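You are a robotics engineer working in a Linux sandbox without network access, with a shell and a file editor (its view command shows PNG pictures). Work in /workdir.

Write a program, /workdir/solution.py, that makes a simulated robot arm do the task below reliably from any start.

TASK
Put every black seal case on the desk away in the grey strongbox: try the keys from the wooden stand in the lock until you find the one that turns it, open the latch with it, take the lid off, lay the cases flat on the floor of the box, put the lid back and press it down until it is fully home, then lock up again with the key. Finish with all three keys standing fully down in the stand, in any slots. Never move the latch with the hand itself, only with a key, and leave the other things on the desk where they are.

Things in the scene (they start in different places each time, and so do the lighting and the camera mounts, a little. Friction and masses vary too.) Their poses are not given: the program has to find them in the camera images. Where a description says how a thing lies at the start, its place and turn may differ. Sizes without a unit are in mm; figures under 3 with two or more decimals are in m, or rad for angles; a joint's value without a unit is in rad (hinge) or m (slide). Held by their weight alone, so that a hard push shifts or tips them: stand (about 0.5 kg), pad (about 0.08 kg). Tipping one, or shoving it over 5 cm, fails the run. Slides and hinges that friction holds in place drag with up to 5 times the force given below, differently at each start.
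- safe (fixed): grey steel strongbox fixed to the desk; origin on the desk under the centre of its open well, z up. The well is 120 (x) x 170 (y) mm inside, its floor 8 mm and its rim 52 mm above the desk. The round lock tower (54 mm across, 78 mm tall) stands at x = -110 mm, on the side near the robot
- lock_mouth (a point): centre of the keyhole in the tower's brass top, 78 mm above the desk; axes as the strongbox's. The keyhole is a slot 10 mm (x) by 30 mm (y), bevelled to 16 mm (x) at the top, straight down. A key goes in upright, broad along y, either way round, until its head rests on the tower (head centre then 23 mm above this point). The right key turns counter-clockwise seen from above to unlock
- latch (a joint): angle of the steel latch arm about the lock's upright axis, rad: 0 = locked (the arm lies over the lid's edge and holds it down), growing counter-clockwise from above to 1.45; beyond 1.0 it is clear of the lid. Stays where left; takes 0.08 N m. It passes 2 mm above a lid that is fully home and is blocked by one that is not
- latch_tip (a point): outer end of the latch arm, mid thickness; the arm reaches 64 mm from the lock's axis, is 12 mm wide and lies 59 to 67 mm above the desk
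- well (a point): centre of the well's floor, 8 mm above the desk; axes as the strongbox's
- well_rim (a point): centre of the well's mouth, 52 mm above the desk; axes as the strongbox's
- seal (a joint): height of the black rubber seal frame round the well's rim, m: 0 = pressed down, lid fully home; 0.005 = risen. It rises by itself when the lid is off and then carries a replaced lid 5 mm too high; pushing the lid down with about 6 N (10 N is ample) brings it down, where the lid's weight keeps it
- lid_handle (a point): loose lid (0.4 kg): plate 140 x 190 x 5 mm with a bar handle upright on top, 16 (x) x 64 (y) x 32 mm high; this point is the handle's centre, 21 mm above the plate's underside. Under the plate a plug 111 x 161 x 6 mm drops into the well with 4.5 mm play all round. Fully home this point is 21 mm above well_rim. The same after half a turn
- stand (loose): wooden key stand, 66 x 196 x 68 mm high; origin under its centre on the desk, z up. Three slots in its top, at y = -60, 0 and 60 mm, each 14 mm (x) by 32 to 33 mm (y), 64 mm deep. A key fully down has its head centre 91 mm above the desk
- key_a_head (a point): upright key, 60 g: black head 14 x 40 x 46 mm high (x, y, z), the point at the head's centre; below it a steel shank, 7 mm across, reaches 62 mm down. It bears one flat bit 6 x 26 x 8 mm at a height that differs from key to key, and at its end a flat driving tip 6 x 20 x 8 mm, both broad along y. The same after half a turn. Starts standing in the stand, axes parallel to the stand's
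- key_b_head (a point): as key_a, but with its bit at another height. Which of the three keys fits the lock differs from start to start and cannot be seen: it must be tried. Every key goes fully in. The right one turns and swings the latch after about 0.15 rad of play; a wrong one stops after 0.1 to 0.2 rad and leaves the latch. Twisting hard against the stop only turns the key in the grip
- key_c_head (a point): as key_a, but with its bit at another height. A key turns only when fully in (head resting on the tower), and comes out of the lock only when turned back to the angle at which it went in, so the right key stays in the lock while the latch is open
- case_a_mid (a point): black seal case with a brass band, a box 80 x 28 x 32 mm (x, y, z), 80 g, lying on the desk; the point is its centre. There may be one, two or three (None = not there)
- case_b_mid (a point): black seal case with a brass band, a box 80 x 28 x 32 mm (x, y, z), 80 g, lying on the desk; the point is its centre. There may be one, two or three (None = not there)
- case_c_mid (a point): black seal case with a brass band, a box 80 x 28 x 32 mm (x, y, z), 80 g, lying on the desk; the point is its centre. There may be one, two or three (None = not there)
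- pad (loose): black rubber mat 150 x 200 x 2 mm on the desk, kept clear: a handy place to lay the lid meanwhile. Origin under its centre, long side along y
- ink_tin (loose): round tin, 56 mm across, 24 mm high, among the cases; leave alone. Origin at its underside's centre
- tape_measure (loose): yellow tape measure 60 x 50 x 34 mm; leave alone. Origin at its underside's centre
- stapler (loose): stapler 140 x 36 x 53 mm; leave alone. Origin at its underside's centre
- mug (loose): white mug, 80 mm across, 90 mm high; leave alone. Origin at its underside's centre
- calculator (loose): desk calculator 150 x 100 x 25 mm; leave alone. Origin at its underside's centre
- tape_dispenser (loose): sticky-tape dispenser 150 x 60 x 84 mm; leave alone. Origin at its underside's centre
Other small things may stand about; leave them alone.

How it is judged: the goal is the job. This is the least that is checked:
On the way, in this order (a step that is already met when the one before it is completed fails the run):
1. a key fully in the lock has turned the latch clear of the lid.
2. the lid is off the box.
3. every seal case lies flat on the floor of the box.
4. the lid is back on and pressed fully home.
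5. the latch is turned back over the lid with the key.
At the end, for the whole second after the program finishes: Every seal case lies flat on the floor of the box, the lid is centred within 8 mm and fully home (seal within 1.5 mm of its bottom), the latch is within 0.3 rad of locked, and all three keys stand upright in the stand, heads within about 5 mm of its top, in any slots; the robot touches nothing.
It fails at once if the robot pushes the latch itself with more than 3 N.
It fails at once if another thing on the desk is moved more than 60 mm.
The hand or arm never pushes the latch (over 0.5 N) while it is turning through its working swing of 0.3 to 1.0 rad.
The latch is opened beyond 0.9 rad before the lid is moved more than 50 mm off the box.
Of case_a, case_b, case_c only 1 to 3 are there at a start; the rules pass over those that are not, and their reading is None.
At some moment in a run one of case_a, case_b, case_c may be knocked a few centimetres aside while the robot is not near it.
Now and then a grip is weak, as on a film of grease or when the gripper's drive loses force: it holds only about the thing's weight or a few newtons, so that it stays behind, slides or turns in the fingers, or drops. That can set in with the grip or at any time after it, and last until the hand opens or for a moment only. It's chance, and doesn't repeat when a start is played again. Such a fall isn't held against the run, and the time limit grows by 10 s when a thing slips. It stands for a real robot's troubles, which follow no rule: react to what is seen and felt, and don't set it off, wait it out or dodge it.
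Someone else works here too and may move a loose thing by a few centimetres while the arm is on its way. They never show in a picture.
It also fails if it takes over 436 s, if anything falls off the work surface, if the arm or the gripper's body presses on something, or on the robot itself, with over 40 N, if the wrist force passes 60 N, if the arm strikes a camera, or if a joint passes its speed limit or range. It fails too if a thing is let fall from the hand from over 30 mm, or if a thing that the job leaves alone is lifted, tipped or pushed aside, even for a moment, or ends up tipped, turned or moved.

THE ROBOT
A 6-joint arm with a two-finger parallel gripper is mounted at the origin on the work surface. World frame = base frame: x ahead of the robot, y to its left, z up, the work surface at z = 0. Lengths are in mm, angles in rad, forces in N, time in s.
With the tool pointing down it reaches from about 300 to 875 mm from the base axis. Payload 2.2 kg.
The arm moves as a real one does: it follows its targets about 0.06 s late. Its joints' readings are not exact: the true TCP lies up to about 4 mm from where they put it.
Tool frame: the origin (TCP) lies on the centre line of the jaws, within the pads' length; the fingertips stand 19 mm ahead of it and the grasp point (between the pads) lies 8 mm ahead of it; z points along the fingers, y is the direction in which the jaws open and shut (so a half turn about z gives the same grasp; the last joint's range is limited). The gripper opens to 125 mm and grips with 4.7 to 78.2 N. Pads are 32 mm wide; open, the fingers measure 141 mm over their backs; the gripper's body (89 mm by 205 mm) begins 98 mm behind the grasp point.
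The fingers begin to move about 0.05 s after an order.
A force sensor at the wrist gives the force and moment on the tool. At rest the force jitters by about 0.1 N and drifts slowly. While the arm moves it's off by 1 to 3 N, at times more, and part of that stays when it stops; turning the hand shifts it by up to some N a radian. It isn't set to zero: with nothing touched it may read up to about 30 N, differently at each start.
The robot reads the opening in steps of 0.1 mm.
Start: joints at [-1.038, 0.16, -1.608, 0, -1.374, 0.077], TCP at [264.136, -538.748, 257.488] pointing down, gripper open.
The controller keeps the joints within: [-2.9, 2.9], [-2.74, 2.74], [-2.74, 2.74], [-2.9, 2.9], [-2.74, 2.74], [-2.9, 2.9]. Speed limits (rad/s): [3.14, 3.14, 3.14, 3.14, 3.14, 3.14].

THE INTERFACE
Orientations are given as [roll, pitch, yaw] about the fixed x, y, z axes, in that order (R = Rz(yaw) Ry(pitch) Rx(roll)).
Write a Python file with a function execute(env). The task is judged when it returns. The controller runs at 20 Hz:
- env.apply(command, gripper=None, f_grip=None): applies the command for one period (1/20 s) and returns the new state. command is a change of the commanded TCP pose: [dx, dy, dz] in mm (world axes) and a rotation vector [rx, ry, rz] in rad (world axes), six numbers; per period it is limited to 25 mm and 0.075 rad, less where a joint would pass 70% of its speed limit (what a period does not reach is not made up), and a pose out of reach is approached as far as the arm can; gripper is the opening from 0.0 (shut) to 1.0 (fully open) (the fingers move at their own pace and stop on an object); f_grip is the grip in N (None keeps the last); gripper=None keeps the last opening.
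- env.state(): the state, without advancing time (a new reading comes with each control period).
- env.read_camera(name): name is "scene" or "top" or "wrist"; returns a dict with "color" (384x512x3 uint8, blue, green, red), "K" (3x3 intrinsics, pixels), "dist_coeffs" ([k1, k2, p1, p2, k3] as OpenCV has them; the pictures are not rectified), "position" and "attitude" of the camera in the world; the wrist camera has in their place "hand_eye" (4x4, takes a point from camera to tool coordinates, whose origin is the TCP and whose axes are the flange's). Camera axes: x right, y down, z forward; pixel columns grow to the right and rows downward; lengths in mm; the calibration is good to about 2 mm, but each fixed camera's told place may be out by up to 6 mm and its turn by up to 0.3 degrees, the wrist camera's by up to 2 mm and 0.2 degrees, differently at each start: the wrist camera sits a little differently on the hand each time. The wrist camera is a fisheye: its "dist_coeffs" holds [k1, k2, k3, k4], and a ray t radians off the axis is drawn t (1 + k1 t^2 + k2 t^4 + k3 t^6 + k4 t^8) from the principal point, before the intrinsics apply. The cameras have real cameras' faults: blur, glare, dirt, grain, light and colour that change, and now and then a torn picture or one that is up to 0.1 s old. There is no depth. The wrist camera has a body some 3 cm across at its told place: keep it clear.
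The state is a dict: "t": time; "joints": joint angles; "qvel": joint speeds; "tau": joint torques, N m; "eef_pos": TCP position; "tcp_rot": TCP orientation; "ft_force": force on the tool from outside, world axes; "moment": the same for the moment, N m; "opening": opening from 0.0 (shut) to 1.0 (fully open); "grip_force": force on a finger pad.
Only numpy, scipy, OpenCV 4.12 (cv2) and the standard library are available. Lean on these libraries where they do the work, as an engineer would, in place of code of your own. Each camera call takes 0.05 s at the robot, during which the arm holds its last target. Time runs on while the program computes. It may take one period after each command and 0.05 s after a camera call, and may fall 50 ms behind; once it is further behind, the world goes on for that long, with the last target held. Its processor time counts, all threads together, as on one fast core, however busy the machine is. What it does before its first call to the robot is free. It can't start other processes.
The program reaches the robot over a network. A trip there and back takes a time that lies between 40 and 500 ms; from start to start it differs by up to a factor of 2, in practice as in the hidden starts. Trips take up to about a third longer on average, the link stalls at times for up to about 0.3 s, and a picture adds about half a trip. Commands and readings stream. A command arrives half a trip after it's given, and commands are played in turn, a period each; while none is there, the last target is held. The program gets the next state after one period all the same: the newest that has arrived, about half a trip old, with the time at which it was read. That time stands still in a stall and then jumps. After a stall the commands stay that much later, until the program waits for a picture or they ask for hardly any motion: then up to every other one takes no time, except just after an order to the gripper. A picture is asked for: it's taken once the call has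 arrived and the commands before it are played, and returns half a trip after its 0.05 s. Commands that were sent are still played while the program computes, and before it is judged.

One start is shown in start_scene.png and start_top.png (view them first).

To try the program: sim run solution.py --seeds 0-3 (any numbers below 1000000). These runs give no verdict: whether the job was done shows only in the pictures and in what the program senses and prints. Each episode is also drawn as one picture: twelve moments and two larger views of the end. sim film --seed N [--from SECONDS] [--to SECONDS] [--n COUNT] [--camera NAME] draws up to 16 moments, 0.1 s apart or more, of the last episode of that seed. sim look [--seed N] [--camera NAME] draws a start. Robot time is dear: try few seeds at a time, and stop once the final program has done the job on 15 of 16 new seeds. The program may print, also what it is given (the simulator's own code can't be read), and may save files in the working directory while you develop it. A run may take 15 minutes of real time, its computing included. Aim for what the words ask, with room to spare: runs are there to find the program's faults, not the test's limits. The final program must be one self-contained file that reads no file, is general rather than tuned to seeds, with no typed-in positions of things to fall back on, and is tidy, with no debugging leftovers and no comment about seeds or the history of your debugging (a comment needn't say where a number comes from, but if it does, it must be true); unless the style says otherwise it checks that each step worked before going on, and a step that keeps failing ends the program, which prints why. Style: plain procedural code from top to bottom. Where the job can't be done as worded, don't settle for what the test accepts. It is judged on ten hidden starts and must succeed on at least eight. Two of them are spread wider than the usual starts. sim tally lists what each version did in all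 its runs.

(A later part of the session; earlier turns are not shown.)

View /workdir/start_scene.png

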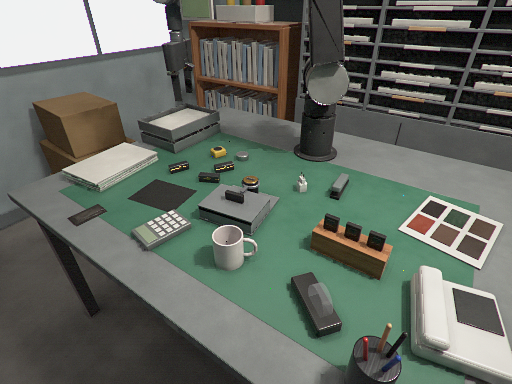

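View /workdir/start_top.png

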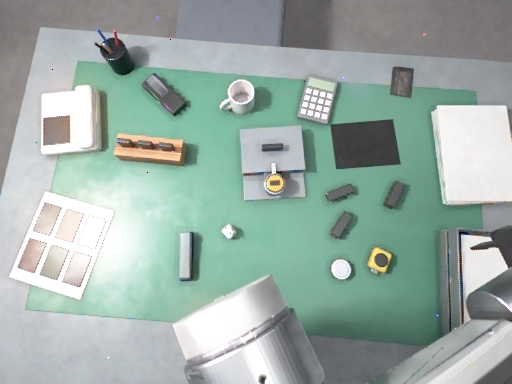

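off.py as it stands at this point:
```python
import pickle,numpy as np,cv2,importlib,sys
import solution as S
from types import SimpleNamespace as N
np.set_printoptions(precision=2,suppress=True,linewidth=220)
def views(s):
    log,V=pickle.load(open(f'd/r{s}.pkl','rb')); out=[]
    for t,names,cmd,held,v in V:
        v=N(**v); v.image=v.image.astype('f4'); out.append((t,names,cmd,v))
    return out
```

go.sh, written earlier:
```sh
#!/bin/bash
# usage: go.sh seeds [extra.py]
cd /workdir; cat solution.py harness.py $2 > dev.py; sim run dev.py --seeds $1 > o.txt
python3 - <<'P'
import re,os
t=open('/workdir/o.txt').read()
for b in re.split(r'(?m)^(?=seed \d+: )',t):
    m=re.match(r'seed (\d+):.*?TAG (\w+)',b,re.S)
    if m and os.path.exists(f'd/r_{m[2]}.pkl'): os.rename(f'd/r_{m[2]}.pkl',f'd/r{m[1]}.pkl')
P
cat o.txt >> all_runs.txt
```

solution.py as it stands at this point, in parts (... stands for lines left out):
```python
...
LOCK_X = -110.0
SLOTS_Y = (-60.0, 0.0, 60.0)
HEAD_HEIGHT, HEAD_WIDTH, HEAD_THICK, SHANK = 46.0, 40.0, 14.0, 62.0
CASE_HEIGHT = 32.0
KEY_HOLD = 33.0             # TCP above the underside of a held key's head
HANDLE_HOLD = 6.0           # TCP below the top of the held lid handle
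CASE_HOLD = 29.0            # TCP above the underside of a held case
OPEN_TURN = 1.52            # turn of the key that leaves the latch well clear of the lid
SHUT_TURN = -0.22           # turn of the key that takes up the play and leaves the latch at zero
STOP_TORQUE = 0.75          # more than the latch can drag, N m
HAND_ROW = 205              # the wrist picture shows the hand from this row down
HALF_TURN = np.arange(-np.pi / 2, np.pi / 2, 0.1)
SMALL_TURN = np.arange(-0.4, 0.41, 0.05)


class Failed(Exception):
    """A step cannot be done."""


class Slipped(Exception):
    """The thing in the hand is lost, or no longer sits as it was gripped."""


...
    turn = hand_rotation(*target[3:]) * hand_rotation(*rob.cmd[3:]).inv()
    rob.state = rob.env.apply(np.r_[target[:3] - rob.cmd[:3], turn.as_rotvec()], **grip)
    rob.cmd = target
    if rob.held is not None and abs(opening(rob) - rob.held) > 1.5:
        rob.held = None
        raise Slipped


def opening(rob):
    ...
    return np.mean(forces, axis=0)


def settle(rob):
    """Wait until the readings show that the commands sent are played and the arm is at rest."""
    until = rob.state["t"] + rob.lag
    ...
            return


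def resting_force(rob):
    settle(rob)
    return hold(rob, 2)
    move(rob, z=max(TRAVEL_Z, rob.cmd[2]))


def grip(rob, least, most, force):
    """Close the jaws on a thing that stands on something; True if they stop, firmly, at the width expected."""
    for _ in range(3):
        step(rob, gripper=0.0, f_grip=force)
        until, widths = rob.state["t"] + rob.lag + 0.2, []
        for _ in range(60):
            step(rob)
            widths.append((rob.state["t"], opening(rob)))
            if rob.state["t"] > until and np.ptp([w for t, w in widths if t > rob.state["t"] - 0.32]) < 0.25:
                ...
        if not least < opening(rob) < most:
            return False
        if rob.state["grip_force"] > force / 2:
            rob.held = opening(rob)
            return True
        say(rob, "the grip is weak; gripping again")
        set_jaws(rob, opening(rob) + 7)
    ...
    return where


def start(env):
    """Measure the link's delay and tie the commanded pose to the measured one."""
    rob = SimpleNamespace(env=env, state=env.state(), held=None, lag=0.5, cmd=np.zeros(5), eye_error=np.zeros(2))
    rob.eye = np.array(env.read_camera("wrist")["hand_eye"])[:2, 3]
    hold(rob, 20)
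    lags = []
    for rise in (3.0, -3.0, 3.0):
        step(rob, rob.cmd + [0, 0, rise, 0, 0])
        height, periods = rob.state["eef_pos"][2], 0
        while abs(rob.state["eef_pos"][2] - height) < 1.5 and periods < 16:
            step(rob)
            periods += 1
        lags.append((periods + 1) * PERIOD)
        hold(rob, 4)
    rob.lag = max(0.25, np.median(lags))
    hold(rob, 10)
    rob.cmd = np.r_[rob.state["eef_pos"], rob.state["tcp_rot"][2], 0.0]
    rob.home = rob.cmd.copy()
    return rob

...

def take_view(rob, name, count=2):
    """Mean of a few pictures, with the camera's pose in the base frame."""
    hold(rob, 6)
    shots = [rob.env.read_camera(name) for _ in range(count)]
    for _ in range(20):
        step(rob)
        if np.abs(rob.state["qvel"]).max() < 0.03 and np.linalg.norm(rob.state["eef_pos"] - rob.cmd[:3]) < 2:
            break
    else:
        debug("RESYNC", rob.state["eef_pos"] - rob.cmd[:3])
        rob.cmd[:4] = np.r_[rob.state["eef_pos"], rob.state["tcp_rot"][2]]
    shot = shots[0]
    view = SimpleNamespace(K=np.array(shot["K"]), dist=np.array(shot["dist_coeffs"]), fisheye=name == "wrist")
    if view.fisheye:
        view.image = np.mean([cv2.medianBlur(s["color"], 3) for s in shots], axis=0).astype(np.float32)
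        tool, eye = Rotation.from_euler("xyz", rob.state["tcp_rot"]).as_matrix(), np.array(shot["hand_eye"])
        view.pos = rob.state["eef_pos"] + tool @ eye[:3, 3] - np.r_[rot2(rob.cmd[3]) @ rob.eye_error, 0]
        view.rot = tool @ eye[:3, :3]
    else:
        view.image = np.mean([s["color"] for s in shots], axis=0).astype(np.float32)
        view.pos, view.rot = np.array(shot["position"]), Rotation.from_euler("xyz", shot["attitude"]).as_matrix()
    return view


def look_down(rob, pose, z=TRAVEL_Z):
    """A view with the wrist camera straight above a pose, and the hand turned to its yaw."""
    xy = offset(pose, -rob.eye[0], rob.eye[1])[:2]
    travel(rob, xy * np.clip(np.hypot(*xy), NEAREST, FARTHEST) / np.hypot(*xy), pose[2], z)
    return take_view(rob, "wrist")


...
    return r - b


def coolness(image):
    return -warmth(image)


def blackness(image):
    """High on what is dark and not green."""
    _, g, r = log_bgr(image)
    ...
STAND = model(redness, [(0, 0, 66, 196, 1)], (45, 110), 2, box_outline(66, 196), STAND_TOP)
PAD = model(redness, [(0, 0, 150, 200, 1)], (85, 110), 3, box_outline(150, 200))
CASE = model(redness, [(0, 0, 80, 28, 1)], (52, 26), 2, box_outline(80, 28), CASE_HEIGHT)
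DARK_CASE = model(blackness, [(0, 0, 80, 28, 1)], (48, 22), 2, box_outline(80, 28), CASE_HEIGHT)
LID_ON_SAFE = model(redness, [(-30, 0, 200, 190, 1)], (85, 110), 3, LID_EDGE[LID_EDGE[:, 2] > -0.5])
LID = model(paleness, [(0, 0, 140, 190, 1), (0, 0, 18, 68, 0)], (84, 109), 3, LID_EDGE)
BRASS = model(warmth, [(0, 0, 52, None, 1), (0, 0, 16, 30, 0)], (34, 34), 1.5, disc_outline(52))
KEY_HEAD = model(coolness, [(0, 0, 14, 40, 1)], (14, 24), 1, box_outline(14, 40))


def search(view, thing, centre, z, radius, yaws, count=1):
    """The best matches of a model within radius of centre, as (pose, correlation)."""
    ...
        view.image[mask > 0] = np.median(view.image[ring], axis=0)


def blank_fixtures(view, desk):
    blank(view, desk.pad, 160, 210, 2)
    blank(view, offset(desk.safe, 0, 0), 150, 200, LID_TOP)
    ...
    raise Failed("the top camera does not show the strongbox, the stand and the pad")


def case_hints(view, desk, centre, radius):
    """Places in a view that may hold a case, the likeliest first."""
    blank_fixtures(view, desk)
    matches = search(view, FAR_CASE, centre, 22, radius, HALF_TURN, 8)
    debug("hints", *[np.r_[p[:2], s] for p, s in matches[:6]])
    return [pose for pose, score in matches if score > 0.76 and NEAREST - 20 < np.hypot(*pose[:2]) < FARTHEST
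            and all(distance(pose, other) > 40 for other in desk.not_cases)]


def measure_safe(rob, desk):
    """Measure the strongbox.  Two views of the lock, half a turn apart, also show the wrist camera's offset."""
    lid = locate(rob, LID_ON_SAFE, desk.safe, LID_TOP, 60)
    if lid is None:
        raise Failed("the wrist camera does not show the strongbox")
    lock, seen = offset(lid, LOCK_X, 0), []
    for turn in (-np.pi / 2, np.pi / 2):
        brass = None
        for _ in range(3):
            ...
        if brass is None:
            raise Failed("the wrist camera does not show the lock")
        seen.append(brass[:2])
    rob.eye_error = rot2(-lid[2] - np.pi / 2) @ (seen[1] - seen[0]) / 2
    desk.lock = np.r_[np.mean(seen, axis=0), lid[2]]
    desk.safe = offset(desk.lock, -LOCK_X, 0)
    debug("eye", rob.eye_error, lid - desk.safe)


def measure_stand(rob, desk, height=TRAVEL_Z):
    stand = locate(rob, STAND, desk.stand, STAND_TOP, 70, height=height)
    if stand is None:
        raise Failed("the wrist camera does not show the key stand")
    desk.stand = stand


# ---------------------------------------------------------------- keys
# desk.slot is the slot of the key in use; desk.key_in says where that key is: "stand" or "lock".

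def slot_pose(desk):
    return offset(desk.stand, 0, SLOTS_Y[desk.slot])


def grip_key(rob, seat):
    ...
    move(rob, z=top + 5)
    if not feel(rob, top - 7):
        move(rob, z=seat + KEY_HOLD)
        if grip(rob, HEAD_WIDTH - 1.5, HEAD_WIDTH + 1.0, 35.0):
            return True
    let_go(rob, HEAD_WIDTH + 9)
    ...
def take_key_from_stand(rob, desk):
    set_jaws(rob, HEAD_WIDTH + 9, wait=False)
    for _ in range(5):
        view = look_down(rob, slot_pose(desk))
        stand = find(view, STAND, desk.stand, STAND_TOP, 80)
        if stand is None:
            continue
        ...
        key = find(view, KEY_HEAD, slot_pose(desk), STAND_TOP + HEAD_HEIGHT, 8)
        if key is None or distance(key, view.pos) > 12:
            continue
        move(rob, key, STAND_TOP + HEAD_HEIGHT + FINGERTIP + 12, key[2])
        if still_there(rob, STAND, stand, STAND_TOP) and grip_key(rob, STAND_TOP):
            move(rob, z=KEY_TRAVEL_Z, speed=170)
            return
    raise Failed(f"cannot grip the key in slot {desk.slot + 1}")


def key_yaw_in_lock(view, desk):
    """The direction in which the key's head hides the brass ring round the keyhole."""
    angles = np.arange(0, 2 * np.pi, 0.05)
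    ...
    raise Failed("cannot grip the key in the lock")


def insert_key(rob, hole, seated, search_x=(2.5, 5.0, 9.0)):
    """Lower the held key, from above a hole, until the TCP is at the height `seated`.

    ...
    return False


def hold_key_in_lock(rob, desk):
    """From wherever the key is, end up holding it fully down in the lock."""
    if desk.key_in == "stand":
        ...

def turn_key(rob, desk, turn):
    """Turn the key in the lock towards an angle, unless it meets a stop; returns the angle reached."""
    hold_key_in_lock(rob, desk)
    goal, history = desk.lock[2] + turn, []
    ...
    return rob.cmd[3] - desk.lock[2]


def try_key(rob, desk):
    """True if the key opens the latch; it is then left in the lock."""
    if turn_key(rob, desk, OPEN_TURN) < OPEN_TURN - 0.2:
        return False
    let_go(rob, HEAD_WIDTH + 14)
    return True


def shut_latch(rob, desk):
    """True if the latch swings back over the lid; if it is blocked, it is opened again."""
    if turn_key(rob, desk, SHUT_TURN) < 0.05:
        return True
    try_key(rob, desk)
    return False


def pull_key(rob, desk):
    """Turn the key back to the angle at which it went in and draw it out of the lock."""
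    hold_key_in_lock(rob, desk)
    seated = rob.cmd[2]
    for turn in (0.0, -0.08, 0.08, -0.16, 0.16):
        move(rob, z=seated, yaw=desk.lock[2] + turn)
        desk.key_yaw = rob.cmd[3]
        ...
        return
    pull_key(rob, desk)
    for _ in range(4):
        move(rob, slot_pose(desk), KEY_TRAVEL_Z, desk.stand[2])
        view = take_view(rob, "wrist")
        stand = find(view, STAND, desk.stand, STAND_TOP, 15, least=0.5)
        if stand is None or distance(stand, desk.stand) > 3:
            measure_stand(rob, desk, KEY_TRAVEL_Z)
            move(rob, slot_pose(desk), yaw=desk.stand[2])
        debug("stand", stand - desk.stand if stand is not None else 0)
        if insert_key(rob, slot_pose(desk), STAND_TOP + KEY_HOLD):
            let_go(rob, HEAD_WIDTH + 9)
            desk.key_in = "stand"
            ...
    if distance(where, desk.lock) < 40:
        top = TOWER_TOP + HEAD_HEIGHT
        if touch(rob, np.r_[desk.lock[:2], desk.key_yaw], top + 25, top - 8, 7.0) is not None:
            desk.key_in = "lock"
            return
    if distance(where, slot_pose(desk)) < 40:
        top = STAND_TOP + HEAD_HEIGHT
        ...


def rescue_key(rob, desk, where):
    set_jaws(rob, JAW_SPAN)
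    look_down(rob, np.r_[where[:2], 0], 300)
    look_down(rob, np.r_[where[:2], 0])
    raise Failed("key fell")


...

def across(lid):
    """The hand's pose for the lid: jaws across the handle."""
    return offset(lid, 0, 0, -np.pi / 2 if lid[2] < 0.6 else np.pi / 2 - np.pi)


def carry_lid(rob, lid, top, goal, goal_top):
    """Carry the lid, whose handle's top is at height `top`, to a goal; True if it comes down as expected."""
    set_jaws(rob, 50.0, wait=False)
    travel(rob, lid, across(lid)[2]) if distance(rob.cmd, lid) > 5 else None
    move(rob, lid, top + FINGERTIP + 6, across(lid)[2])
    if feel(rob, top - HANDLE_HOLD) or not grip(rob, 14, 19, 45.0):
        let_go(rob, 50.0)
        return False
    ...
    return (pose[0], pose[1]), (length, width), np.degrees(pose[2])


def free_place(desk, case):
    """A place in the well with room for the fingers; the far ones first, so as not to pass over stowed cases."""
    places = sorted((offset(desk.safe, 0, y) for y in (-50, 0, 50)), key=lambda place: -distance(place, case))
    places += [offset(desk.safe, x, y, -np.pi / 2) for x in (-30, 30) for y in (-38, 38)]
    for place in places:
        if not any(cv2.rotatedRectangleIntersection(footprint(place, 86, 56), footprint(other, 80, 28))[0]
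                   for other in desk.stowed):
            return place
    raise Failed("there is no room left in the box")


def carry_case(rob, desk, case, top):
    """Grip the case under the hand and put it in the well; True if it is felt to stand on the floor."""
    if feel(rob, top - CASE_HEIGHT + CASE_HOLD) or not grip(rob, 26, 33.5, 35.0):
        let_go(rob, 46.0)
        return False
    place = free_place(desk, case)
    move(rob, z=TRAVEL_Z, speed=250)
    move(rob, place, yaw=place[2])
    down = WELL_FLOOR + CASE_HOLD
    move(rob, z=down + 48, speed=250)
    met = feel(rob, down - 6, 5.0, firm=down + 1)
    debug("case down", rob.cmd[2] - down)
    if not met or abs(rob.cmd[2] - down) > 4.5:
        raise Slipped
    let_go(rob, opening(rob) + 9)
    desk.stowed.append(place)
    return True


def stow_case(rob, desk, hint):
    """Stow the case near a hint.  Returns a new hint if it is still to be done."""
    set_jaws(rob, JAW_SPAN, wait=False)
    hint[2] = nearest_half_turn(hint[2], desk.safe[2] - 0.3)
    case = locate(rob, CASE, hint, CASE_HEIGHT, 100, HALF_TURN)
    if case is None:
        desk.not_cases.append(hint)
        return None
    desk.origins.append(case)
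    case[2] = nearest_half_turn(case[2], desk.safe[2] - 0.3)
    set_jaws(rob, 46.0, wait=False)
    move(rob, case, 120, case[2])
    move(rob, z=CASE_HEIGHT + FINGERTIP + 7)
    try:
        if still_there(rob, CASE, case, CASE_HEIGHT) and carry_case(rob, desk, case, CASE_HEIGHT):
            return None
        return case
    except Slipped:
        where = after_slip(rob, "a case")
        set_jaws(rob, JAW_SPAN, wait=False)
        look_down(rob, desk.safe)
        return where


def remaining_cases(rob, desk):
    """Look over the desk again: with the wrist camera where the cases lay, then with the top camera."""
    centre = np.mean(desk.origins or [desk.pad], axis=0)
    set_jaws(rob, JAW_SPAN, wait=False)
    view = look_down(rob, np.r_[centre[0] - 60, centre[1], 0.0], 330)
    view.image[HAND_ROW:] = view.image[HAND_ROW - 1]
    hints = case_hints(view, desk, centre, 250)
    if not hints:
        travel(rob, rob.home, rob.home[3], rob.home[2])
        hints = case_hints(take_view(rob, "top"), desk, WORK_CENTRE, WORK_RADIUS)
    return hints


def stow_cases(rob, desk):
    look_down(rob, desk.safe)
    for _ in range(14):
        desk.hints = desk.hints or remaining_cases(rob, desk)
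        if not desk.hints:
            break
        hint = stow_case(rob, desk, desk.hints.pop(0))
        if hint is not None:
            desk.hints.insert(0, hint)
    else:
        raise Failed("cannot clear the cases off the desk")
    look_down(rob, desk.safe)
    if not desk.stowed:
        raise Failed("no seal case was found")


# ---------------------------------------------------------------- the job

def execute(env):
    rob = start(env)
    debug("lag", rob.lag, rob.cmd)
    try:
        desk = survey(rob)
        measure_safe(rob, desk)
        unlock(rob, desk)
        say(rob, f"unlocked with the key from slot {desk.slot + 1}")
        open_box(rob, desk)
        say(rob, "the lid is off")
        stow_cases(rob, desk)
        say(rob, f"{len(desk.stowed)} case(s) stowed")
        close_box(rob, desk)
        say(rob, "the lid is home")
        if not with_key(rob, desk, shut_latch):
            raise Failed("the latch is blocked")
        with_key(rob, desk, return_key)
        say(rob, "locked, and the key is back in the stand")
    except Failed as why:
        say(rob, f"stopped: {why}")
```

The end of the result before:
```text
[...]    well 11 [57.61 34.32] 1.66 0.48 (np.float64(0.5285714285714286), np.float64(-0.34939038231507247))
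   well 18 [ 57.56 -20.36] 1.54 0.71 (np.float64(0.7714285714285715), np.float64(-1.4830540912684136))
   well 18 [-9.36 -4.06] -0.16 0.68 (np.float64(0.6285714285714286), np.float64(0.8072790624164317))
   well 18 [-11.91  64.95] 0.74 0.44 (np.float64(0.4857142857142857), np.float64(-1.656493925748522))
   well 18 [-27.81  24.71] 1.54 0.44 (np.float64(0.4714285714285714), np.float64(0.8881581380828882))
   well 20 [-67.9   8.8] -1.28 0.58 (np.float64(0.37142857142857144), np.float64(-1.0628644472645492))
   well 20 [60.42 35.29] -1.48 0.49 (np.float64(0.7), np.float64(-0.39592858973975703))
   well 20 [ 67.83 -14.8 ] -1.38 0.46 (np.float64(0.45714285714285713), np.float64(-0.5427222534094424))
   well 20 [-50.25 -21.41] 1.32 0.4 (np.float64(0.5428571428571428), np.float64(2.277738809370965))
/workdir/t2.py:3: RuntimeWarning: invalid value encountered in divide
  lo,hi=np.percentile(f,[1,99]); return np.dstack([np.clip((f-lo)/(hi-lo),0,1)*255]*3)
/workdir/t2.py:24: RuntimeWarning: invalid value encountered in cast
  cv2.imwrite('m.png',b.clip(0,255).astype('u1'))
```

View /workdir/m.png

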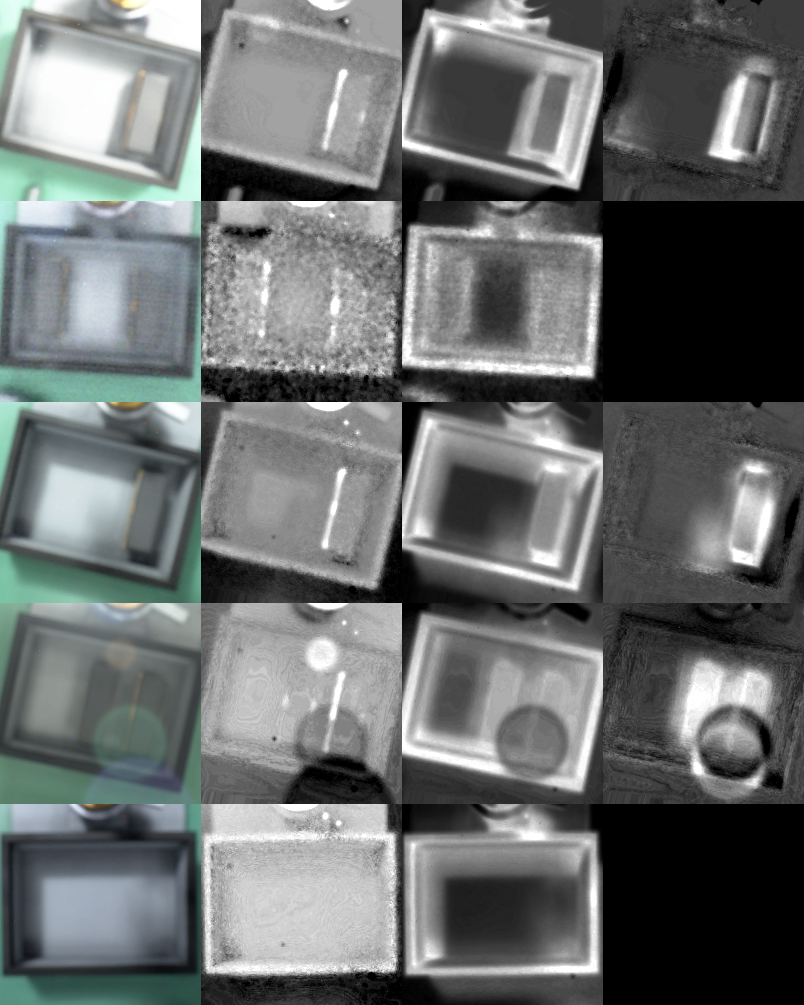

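```bash
cd /workdir; cat > ed.py <<'E'
s=open('solution.py').read()
def rep(a,b):
    global s
    assert s.count(a)>=1,a
    s=s.replace(a,b)
def between(a,b,new):
    global s
    i=s.index(a); j=s.index(b,i) if b else len(s); s=s[:i]+new+s[j:]
def save(): open('solution.py','w').write(s)
E
python3 - <<'E'
exec(open('ed.py').read())
rep('''    if rob.held is not None and abs(opening(rob) - rob.held) > 1.5:
        rob.held = None
        raise Slipped
''','''    if rob.held is not None and abs(opening(rob) - rob.held) > rob.play:
        rob.held = None
        raise Slipped
''')
between('def settle','def resting','''def settle(rob, within=np.inf):
    """Wait until the readings show the arm at rest, and (for a short while) until it is within reach of its target."""
    played = rob.state["t"] + rob.lag
    for _ in range(60):
        step(rob)
        if rob.state["t"] >= played and np.abs(rob.state["qvel"]).max() < 0.03:
            if np.linalg.norm(rob.state["eef_pos"] - rob.cmd[:3]) < within or rob.state["t"] > played + 0.8:
                return


''')
rep("and (for a short while) until it is within reach of its target","and if need be a little longer, until it is on target")
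rep('def grip(rob, least, most, force):','def grip(rob, least, most, force, play=1.5):')
rep('''True if they stop, firmly, at the width expected."""
''','''True if they stop, firmly, at the width expected.

    From then on a change of the width by more than `play` counts as a slip.
    """
    settle(rob, 0.8)
''')
rep('rob.held = opening(rob)\n','rob.held, rob.play = opening(rob), play\n')
rep('grip(rob, HEAD_WIDTH - 1.5, HEAD_WIDTH + 1.0, 35.0)','grip(rob, HEAD_WIDTH - 1.5, HEAD_WIDTH + 0.6, 35.0, play=0.55)')
between('def start','# -----','''def start(env):
    """Measure the link's delay and tie the commanded pose to the measured one."""
    rob = SimpleNamespace(env=env, state=env.state(), held=None, play=0.0, lag=0.5, cmd=np.zeros(5), view=None,
                          eye_error=np.zeros((2, 2)), eye_yaw=0.0)
    times = []
    for _ in range(4):
        rob.eye = np.array(env.read_camera("wrist")["hand_eye"])[:2, 3]
        times.append(env.state()["t"])
    trip = (np.median(np.diff(times)) - 0.05) / 1.5
    rob.lag = np.clip(trip + 0.13, 0.25, 0.7)
    move(rob, z=5.0)
    hold(rob, 26)
    rob.cmd = np.r_[rob.state["eef_pos"], rob.state["tcp_rot"][2], 0.0]
    rob.home = rob.cmd.copy()
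    return rob


''')
between('    hold(rob, 6)\n    shots','def look_down','''    hold(rob, 6)
    shots, states = zip(*[(rob.env.read_camera(name), rob.env.state()) for _ in range(count)])
    for _ in range(20):
        step(rob)
        if np.linalg.norm(rob.state["eef_pos"] - rob.cmd[:3]) < 2:
            break
    else:                   # the controller fell short of a command, which it does not make up
        debug("RESYNC", rob.state["eef_pos"] - rob.cmd[:3])
        rob.cmd[:4] = np.r_[rob.state["eef_pos"], rob.state["tcp_rot"][2]]
    states = [s if np.linalg.norm(s["eef_pos"] - rob.state["eef_pos"]) < 1.5 else rob.state for s in states]
    shot = shots[0]
    view = SimpleNamespace(K=np.array(shot["K"]), dist=np.array(shot["dist_coeffs"]), fisheye=name == "wrist")
    if view.fisheye:
        view.image = np.mean([cv2.medianBlur(s["color"], 3) for s in shots], axis=0).astype(np.float32)
        tool = Rotation.from_euler("xyz", [s["tcp_rot"] for s in states]).mean().as_matrix()
        eye, turn = np.array(shot["hand_eye"]), rob.cmd[3] - rob.eye_yaw
        view.pos = np.mean([s["eef_pos"] for s in states], axis=0) + tool @ eye[:3, 3]
        view.pos[:2] -= rob.eye_error @ [np.cos(turn), np.sin(turn)]
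        view.rot = tool @ eye[:3, :3]
    else:
        view.image = np.mean([s["color"] for s in shots], axis=0).astype(np.float32)
        view.pos, view.rot = np.array(shot["position"]), Rotation.from_euler("xyz", shot["attitude"]).as_matrix()
    rob.view = view
    return view


''')
between('def coolness','def blackness','''def drabness(image):
    """High on what is neither bright nor brass nor wood."""
    b, _, r = log_bgr(image)
    return b - 2 * r


def coolness(image):
    return -warmth(image)


''')
between('DARK_CASE =','LID_ON_SAFE','''BAND = model(warmth, [(0, 0, 80, 3.5, 1)], (50, 9), 1)
''')
rep('''box_outline(14, 40))
''','''box_outline(14, 40))
KEY_IN_LOCK = model(drabness, [(0, 0, 14, 40, 1)], (13, 19), 1, box_outline(14, 40))
''')
between('def blank_fixtures','def debug','''def on_safe(desk, point, margin=0.0):
    x, y = local(desk.safe, point)
    return -145 - margin < x < 70 + margin and abs(y) < 95 + margin


def on_stand(desk, point, margin=0.0):
    return np.all(np.abs(local(desk.stand, point)) < np.add([33, 98], margin))


''')
between('def case_hints','def measure_safe','''def case_hints(view, desk, centre, radius):
    """Places in a view that may hold a case, the likeliest first."""
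    blank(view, desk.pad, 160, 210, PAD_TOP)
    matches = search(view, FAR_CASE, centre, 22, radius, HALF_TURN, 10)
    hints = [(pose, score) for pose, score in matches if NEAREST - 20 < np.hypot(*pose[:2]) < FARTHEST
             and not on_safe(desk, pose, 15) and not on_stand(desk, pose, 15)
             and all(distance(pose, other) > 40 for other in desk.not_cases)]
    debug("hints", *[np.r_[p[:2], s] for p, s in hints[:4]])
    return [pose for pose, score in hints if score > 0.77]


''')
rep('Two views of the lock, half a turn apart, also show the wrist camera\'s offset."""','''

    The lock is looked at with the hand turned three ways.  Two views half a turn apart err in opposite directions,
    so their mean is the lock's place, and what is left is the error of every later view.
    """''')
rep('Measure the strongbox.  \n','Measure the strongbox.\n')
rep('for turn in (-np.pi / 2, np.pi / 2):','for turn in (-np.pi / 2, 0.0, np.pi / 2):')
between('    rob.eye_error = rot2','    desk.safe = off','''    desk.lock = np.r_[(seen[0] + seen[2]) / 2, lid[2]]
    rob.eye_error, rob.eye_yaw = np.c_[seen[1] - desk.lock[:2], seen[2] - desk.lock[:2]], lid[2]
''')
rep('debug("eye", rob.eye_error, lid - desk.safe)','debug("eye", rob.eye_error.T.ravel(), lid - desk.safe)')
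between('def key_yaw_in_lock','def insert_key','''def key_yaw_in_lock(rob, desk):
    """Look at the head of the key in the lock; returns its yaw."""
    top = TOWER_TOP + HEAD_HEIGHT
    view = look_down(rob, np.r_[desk.lock[:2], desk.key_yaw])
    (key, score), = search(view, KEY_IN_LOCK, desk.lock, top, 4, desk.lock[2] + np.arange(-0.7, 2.3, 0.05))
    fitted, share, _ = fit(view, KEY_IN_LOCK, key, top)
    debug("key in lock", key[2] - desk.key_yaw, fitted - desk.lock, score, share)
    return fitted[2] if abs(fitted[2] - key[2]) < 0.1 else key[2]


def take_key_in_lock(rob, desk):
    """Grip the key in the lock, whose yaw has been seen."""
    set_jaws(rob, HEAD_WIDTH + 14, wait=False)
    for _ in range(4):
        travel(rob, desk.lock, desk.key_yaw)
        if grip_key(rob, TOWER_TOP):
            feel(rob, TOWER_TOP + KEY_HOLD - 8, 4.0, firm=np.inf)
            return
        desk.key_yaw = key_yaw_in_lock(rob, desk)
    raise Failed("cannot grip the key in the lock")


''')
between('def try_key','def pull_key','''def try_key(rob, desk):
    """True if the key opens the latch; it is then left in the lock, and is seen to stand turned."""
    for _ in range(3):
        if turn_key(rob, desk, OPEN_TURN) < 0.7:
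            return False
        let_go(rob, HEAD_WIDTH + 14)
        desk.key_yaw = key_yaw_in_lock(rob, desk)
        if desk.key_yaw - desk.lock[2] > OPEN_TURN - 0.18:
            return True
    raise Failed("the key turns, but does not open the latch fully")


def shut_latch(rob, desk):
    """True if the latch swings back over the lid; if it is blocked, it is opened again."""
    if turn_key(rob, desk, SHUT_TURN) < 0.2:
        return True
    try_key(rob, desk)
    return False


''')
rep('''            desk.key_in = "lock"
''','''            desk.key_in, desk.key_yaw = "lock", key_yaw_in_lock(rob, desk)
''')
between('''        move(rob, slot_pose(desk), KEY_TRAVEL_Z, desk.stand[2])''','        if insert_key(rob, slot','''        measure_stand(rob, desk, KEY_TRAVEL_Z)
        move(rob, slot_pose(desk), yaw=desk.stand[2])
''')
between('def measure_stand','# -----','''def measure_stand(rob, desk, height=TRAVEL_Z):
    """Measure the stand from above the slot in use; returns the view."""
    for _ in range(4):
        view = look_down(rob, slot_pose(desk), height)
        stand = find(view, STAND, desk.stand, STAND_TOP, 80)
        if stand is not None:
            desk.stand = stand
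            if distance(slot_pose(desk), view.pos) < 12:
                return view
    raise Failed("the wrist camera does not show the key stand")


''')
between('''        view = look_down(rob, slot_pose(desk))
        stand = find''','        move(rob, key, STAND','''        key = find(measure_stand(rob, desk), KEY_HEAD, slot_pose(desk), STAND_TOP + HEAD_HEIGHT, 8, least=0.5)
        if key is None:
            continue
''')
rep('still_there(rob, STAND, stand, STAND_TOP)','still_there(rob, STAND, desk.stand, STAND_TOP)')
rep('''offset(lid, 0, 0, -np.pi / 2 if lid[2] < 0.6 else np.pi / 2 - np.pi)''','''np.r_[lid[:2], nearest_half_turn(lid[2] + np.pi / 2, -1.0)]''')
rep('''    travel(rob, lid, across(lid)[2]) if distance(rob.cmd, lid) > 5 else None
    move(rob, lid, top + FINGERTIP + 6, across(lid)[2])
''','''    move(rob, lid, yaw=across(lid)[2])
    move(rob, z=top + FINGERTIP + 6)
''')
between('def free_place','def remaining_cases','''def free_place(desk, case):
    """A place in the well with room for the fingers; the far one first, so as not to pass over stowed cases."""
    far = -np.sign(local(desk.safe, case)[1]) or 1.0
    places = [offset(desk.safe, 0, far * y) for y in (50, 0, -50, 25, -25, 12, -12, 38, -38)]
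    places += [offset(desk.safe, x, y, np.pi / 2) for x in (-26, 26, 0) for y in (-38, 38, 0)]
    for place in places:
        if not any(cv2.rotatedRectangleIntersection(footprint(place, 86, 56), footprint(other, 80, 28))[0]
                   for other in desk.stowed):
            return place
    raise Failed("there is no room left in the box")


def hand_for(case, grasp):
    """The hand's pose for a grasp of a case."""
    return offset(np.r_[case[:2], nearest_half_turn(case[2] + grasp.turn, -0.35)], grasp.shift, 0)


def rank_grasps(view, case):
    """The grasps of a case on the desk, those first whose fingers keep clearest of the things beside it."""
    radius = 80
    flat = cv2.GaussianBlur(redness(plan(view, case, 5.0, radius, 1.0)), (0, 0), 1.5)
    points = np.dstack(np.indices(flat.shape)) - radius + case[:2]
    x, y = np.abs(np.moveaxis((points - case[:2]) @ rot2(case[2]), -1, 0))
    level = (np.median(flat[(x < 35) & (y < 10)]) + np.percentile(flat, 25)) / 2
    free = (flat < level) | ((x < 47) & (y < 19))
    room = cv2.distanceTransform(free.astype(np.uint8), cv2.DIST_L2, 3)

    def merit(grasp):
        hand = hand_for(case, grasp)
        x, y = np.abs(np.moveaxis((points - hand[:2]) @ rot2(hand[2]), -1, 0))
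        fingers = (x < 16) & (y > grasp.opening / 2) & (y < grasp.opening / 2 + 9)
        return min(np.percentile(room[fingers], 2), 6.0) - 0.05 * abs(grasp.shift) - 1.5 * bool(grasp.turn)

    debug("merits", [merit(g) for g in GRASPS])
    return sorted(GRASPS, key=merit, reverse=True)


def carry_case(rob, desk, case, top, grasp):
    """Grip the case under the hand and put it in the well; False if it cannot be gripped."""
    place = free_place(desk, case)
    if feel(rob, top - CASE_HEIGHT + grasp.hold, 4.0) or not grip(rob, *grasp.width, 35.0):
        let_go(rob, grasp.opening)
        return False
    move(rob, z=TRAVEL_Z, speed=250)
    move(rob, hand_for(place, grasp), yaw=hand_for(place, grasp)[2])
    down = WELL_FLOOR + grasp.hold
    move(rob, z=down + 48, speed=250)
    met = feel(rob, down - 6, 5.0, firm=down + 1)
    debug("case down", rob.cmd[2] - down)
    if not met or abs(rob.cmd[2] - down) > 4.5:         # not felt to stand on the floor as it was gripped
        raise Slipped
    let_go(rob, opening(rob) + 9)
    desk.stowed.append(place)
    return True


def stow_from_desk(rob, desk, hint):
    """Stow the case that lies on the desk near a hint; False if there is none."""
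    blocked = []
    for _ in range(8):
        set_jaws(rob, JAW_SPAN, wait=False)
        case = locate(rob, CASE, hand_for(hint, GRASPS[0]), CASE_HEIGHT, 100, HALF_TURN, 0.7)
        if case is None:
            return False
        hint = case
        grasp = min(rank_grasps(rob.view, case), key=blocked.count)
        hand = hand_for(case, grasp)
        set_jaws(rob, grasp.opening, wait=False)
        move(rob, hand, 150, hand[2])
        move(rob, z=CASE_HEIGHT + FINGERTIP + 9)
        if still_there(rob, CASE, case, CASE_HEIGHT):
            desk.origins.append(case)
            if carry_case(rob, desk, case, CASE_HEIGHT, grasp):
                return True
            blocked.append(grasp)
    raise Failed("cannot get a grip on a case")


def find_band(rob, desk, where, z):
    """Find a case on something grey, of about height z, by its brass band, which shows from the side."""
    set_jaws(rob, JAW_SPAN, wait=False)
    found = []
    for x, y in ((0, -70), (0, 70), (-70, 0)):
        view = look_down(rob, offset(np.r_[where[:2], desk.safe[2]], x, y))
        for band, score in search(view, BAND, where, z + BAND_HEIGHT, 95, HALF_TURN, 5):
            case = offset(band, 0, -15 * np.sign(local(band, view.pos)[1]))
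            known = any(np.all(np.abs(local(other, case)) < [25, 12]) and abs(np.sin(other[2] - case[2])) < 0.15
                        for other in desk.stowed)
            debug("band", local(desk.safe, case), case[2] - desk.safe[2], score, known)
            if not known and distance(band, desk.lock) > 40 and not on_stand(desk, band, 20):
                found.append((score, case))
        score, case = max(found, key=lambda match: match[0], default=(0, None))
        if score > 0.7:
            break
    return case if score > 0.5 else None


def stow_stray(rob, desk, where):
    """Stow a case that has fallen in the well, or on the strongbox or the lid; False if there is none."""
    case = find_band(rob, desk, desk.safe if on_safe(desk, where, 30) else where, WELL_FLOOR)
    top = None if case is None else touch(rob, hand_for(case, GRASPS[0]), 95, 20)
    if top is None:
        return False
    for grasp in STRAY_GRASPS:
        hand = hand_for(case, grasp)
        set_jaws(rob, grasp.opening)
        move(rob, hand, yaw=hand[2])
        move(rob, z=top + FINGERTIP + 6)
        if carry_case(rob, desk, case, top, grasp):
            return True
        if np.all(np.abs(local(desk.safe, case)) < [50, 75]) and top < WELL_FLOOR + CASE_HEIGHT + 3:
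            desk.stowed.append(case)        # too near a wall to grip, but flat on the floor
            return True
    raise Failed("cannot get a grip on the case that fell")


def stow_case(rob, desk, hint):
    """Stow the case near a hint, following it up if it slips; False if there is none."""
    try:
        return stow_from_desk(rob, desk, hint)
    except Slipped:
        where = after_slip(rob, "a case")
    for _ in range(4):
        try:
            for attempt in (stow_stray, stow_from_desk)[::1 if on_safe(desk, where, 30) else -1]:
                if attempt(rob, desk, where):
                    return True
            for hint in remaining_cases(rob, desk):
                if stow_from_desk(rob, desk, hint):
                    return True
            raise Failed("cannot find the case that fell")
        except Slipped:
            where = after_slip(rob, "a case")
    raise Failed("a case keeps slipping")


''')
between('def stow_cases','# -----','''def stow_cases(rob, desk):
    for _ in range(12):
        desk.hints = desk.hints or remaining_cases(rob, desk)
        if not desk.hints:
            break
        hint = desk.hints.pop(0)
        if not stow_case(rob, desk, hint):
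            desk.not_cases.append(hint)
        if len(desk.stowed) == MOST_CASES:
            break
    else:
        raise Failed("cannot tell whether a case is left on the desk")
    if not desk.stowed:
        raise Failed("no seal case was found")


''')
rep('''CASE_HEIGHT = 32.0
''','''CASE_HEIGHT, BAND_HEIGHT, MOST_CASES = 32.0, 22.0, 3
''')
rep('''CASE_HOLD = 29.0            # TCP above the underside of a held case
''','')
rep('''SMALL_TURN = np.arange(-0.4, 0.41, 0.05)
''','''SMALL_TURN = np.arange(-0.4, 0.41, 0.05)

# Grasps of a case: across it at several places, or end to end.  hold is the TCP's height above its underside.
GRASPS = [SimpleNamespace(shift=shift, turn=0.0, opening=42.0, width=(26.0, 33.5), hold=29.0)
          for shift in (0.0, -12.0, 12.0, -24.0, 24.0)]
GRASPS += [SimpleNamespace(shift=0.0, turn=np.pi / 2, opening=94.0, width=(78.0, 84.0), hold=35.0)]
STRAY_GRASPS = [SimpleNamespace(shift=0.0, turn=0.0, opening=width, width=(26.0, 33.5), hold=31.0)
                for width in (46.0, 62.0)] + GRASPS[-1:]
''')
rep('''    set_jaws(rob, JAW_SPAN)
    look_down(rob, np.r_[where[:2], 0], 300)
''','''    set_jaws(rob, JAW_SPAN)
    debug("W", where, desk.safe, desk.stand)
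    look_down(rob, np.r_[where[0]-40, where[1], 0], 300)
''')
save()
E
cat > t3.py <<'E'
from off import *
for s,ys in ((0,[50]),(11,[50]),(18,[50,0]),(6,[50,-50])):
    V=views(s); W=[x for x in V if 'stow_cases' in x[1] and x[1][x[1].index('stow_cases')+1]=='look_down']
    t,n,cmd,v=W[-1]; c=np.r_[v.pos[:2],cmd[3]]
    for p,sc in S.search(v,S.BAND,c,30,95,S.HALF_TURN,4): print(s,S.local(c,p),round(p[2]-c[2],2),round(sc,2))
E
python3 t3.py
cat > x_dropkey.py <<'E'
import os as _os
_st=dict(n=0,frac=0.15+0.7*_os.urandom(1)[0]/255,fired=None)
def _meddle(s,c,k):
    if _st['fired'] is None and s.log and s.log[-1][0][-3:-1]==['hold_key_in_lock','move']:
        _st['n']+=1
        if _st['n']>_st['frac']*18: _st['fired']=0; print('FORCED DROP',s.log[-1][1]); k=dict(gripper=.42)
    elif _st['fired'] is not None and _st['fired']<4:
        _st['fired']+=1
        if _st['fired']==3: k=dict(gripper=0.)
    return c,k
E
./go.sh 30-35 x_dropkey.py; grep -vE "find|hints|survey" o.txt; python3 - <<'E'
import pickle,numpy as np,cv2
rows=[]
for s in range(30,36):
    log,V=pickle.load(open(f'/workdir/d/r{s}.pkl','rb')); rows.append(np.vstack([cv2.convertScaleAbs(v[4]['image'][:300],alpha=240/np.percentile(v[4]['image'],99)) for v in V[-2:]]))
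cv2.imwrite('/workdir/m.png',np.vstack([np.hstack(rows[:3]),np.hstack(rows[3:])]))
E
```

View /workdir/m.png

```text
0 [-2.28 34.45] -0.03 0.75
0 [-71.01  12.43] 1.57 0.62
0 [-70.97 -33.89] 1.57 0.56
0 [-70.85  49.54] 1.57 0.56
11 [-2.8  33.26] -0.04 0.72
11 [-70.71  33.5 ] 1.56 0.59
11 [-71.11  -3.61] 1.56 0.49
11 [ 64.79 -43.13] 1.56 0.48
18 [-25.02  35.54] -0.06 0.62
18 [ -0.51 -88.07] 0.04 0.52
18 [ 60.65 -44.25] 1.64 0.45
18 [ 9.13 33.67] -0.06 0.43
6 [  0.42 -38.05] -0.01 0.68
6 [ 1.76 35.18] -0.01 0.58
6 [ 68.14 -62.79] 1.49 0.42
6 [66.74 53.36] 1.59 0.38
seed 30: ran (40.33 s, 0.41 s of it while the program computed)
  peaks (forces smoothed over 0.04 s; joint_speed as a share of its limit): {'wrist_N': 25.6, 'joint_speed': 0.53}
  printed:
             lag 0.39 [ 264.13 -538.7   262.44   -1.12    0.  ]
             eye [-0.62 -0.8   0.51  0.27] [-0.71 -0.92  0.  ]
             still [-1.74 -1.43 -0.  ] 0.82
             grip 39.77 34.99
    FORCED DROP [4.47649679e+02 1.28881217e+01 2.35000000e+02 3.91096412e-02
     0.00000000e+00]
      28.4 s  the key slipped
             touch 0. 116.
             W [442.94   2.65   0.05] [551.02   4.29   0.05] [531.53 240.7   -0.05]
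      38.8 s  stopped: key fell
    TAG a891f426
seed 31: ran (32.85 s, 0.47 s of it while the program computed)
  peaks (forces smoothed over 0.04 s; joint_speed as a share of its limit): {'wrist_N': 8.01, 'joint_speed': 0.51}; upsets: ['case_a was moved 18 mm at 5.5 s']
  printed:
             lag 0.3 [ 264.14 -538.7   262.44   -1.12    0.  ]
             eye [ 1.16 -2.95  2.83  2.07] [ 1.15 -2.6   0.  ]
             still [-0.84 -0.68 -0.  ] 0.88
             grip 39.77 34.99
    FORCED DROP [5.10221032e+02 1.44848451e+02 2.35000000e+02 1.86040221e-01
     0.00000000e+00]
      26.4 s  the key slipped
             W [503.08 117.33   0.05] [578.25 -25.17  -0.02] [529.14 368.65   0.4 ]
      31.4 s  stopped: key fell
    TAG fd776a11
seed 32: ran (39.48 s, 0.42 s of it while the program computed)
  peaks (forces smoothed over 0.04 s; joint_speed as a share of its limit): {'wrist_N': 4.04, 'joint_speed': 0.52}; upsets: ['case_b knocked at 25.4 s']
  printed:
             lag 0.44 [ 264.13 -538.7   262.48   -1.12    0.  ]
             eye [ 0.41 -1.04  0.45  1.07] [-0.08 -0.22  0.  ]
             still [-2.31  1.8   0.01] 0.83
             grip 39.77 34.99
    FORCED DROP [4.65597429e+02 1.68453863e+02 2.35000000e+02 7.38333354e-02
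     0.00000000e+00]
      31.7 s  the key slipped
             W [460.68 141.28  -0.08] [547.98  14.01  -0.09] [478.46 369.37   0.25]
      37.9 s  stopped: key fell
    TAG 6aab57fa
seed 33: ran (33.98 s, 0.43 s of it while the program computed)
  peaks (forces smoothed over 0.04 s; joint_speed as a share of its limit): {'wrist_N': 7.04, 'joint_speed': 0.52}; upsets: ['case_a was moved 18 mm at 6.4 s']
  printed:
             lag 0.36 [ 264.13 -538.7   262.44   -1.12    0.  ]
             eye [ 1.92 -1.58  1.14  2.8 ] [ 2.26 -0.3   0.  ]
             still [-0.77  0.94 -0.  ] 0.75
             grip 39.77 34.97
    FORCED DROP [ 4.90440767e+02  1.58622046e+02  2.35000000e+02 -9.56319693e-02
      0.00000000e+00]
      27.0 s  the key slipped
             W [482.29 132.85  -0.12] [559.61  13.95  -0.13] [528.79 329.94  -0.08]
      32.4 s  stopped: key fell
    TAG 0fa855d9
seed 34: ran (33.22 s, 0.43 s of it while the program computed)
  peaks (forces smoothed over 0.04 s; joint_speed as a share of its limit): {'wrist_N': 4.18, 'joint_speed': 0.53}
  printed:
             lag 0.33 [ 264.13 -538.7   262.44   -1.12    0.  ]
             eye [-0.86 -0.41  0.09 -0.3 ] [-0.99 -0.56  0.  ]
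             still [-0.22  1.29 -0.  ] 0.89
             grip 39.77 34.98
    FORCED DROP [ 4.21034894e+02  1.33455475e+02  2.35000000e+02 -5.76069623e-02
      0.00000000e+00]
      26.6 s  the key slipped
             W [424.63 105.81   0.07] [541.32  39.24   0.08] [422.72 276.91  -0.17]
      31.7 s  stopped: key fell
    TAG 55f889b9
seed 35: ran (38.71 s, 0.45 s of it while the program computed)
  peaks (forces smoothed over 0.04 s; joint_speed as a share of its limit): {'wrist_N': 2.62, 'joint_speed': 0.53}; upsets: ['case_b was moved 22 mm at 5.8 s']
  printed:
             lag 0.36 [ 264.13 -538.69  262.44   -1.12    0.  ]
             eye [-1.16 -0.81  1.12 -0.03] [-1.24 -1.09  0.  ]
             still [-0.16  0.24  0.01] 0.78
             grip 39.77 34.99
    FORCED DROP [4.47069646e+02 2.02344521e+01 2.35000000e+02 2.35438385e-01
     0.00000000e+00]
      27.4 s  the key slipped
             touch 0. 116.
             W [447.91   1.31   0.23] [555.76   6.32   0.23] [421.34 302.05   0.28]
      37.2 s  stopped: key fell
    TAG 443bdf90
seed 30 drawn, picture: /workdir/pics/film_45_30.png
seed 31 drawn, picture: /workdir/pics/film_45_31.png
seed 32 drawn, picture: /workdir/pics/film_45_32.png
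seed 33 drawn, picture: /workdir/pics/film_45_33.png
seed 34 drawn, picture: /workdir/pics/film_45_34.png
seed 35 drawn, picture: /workdir/pics/film_45_35.png
6 run
```

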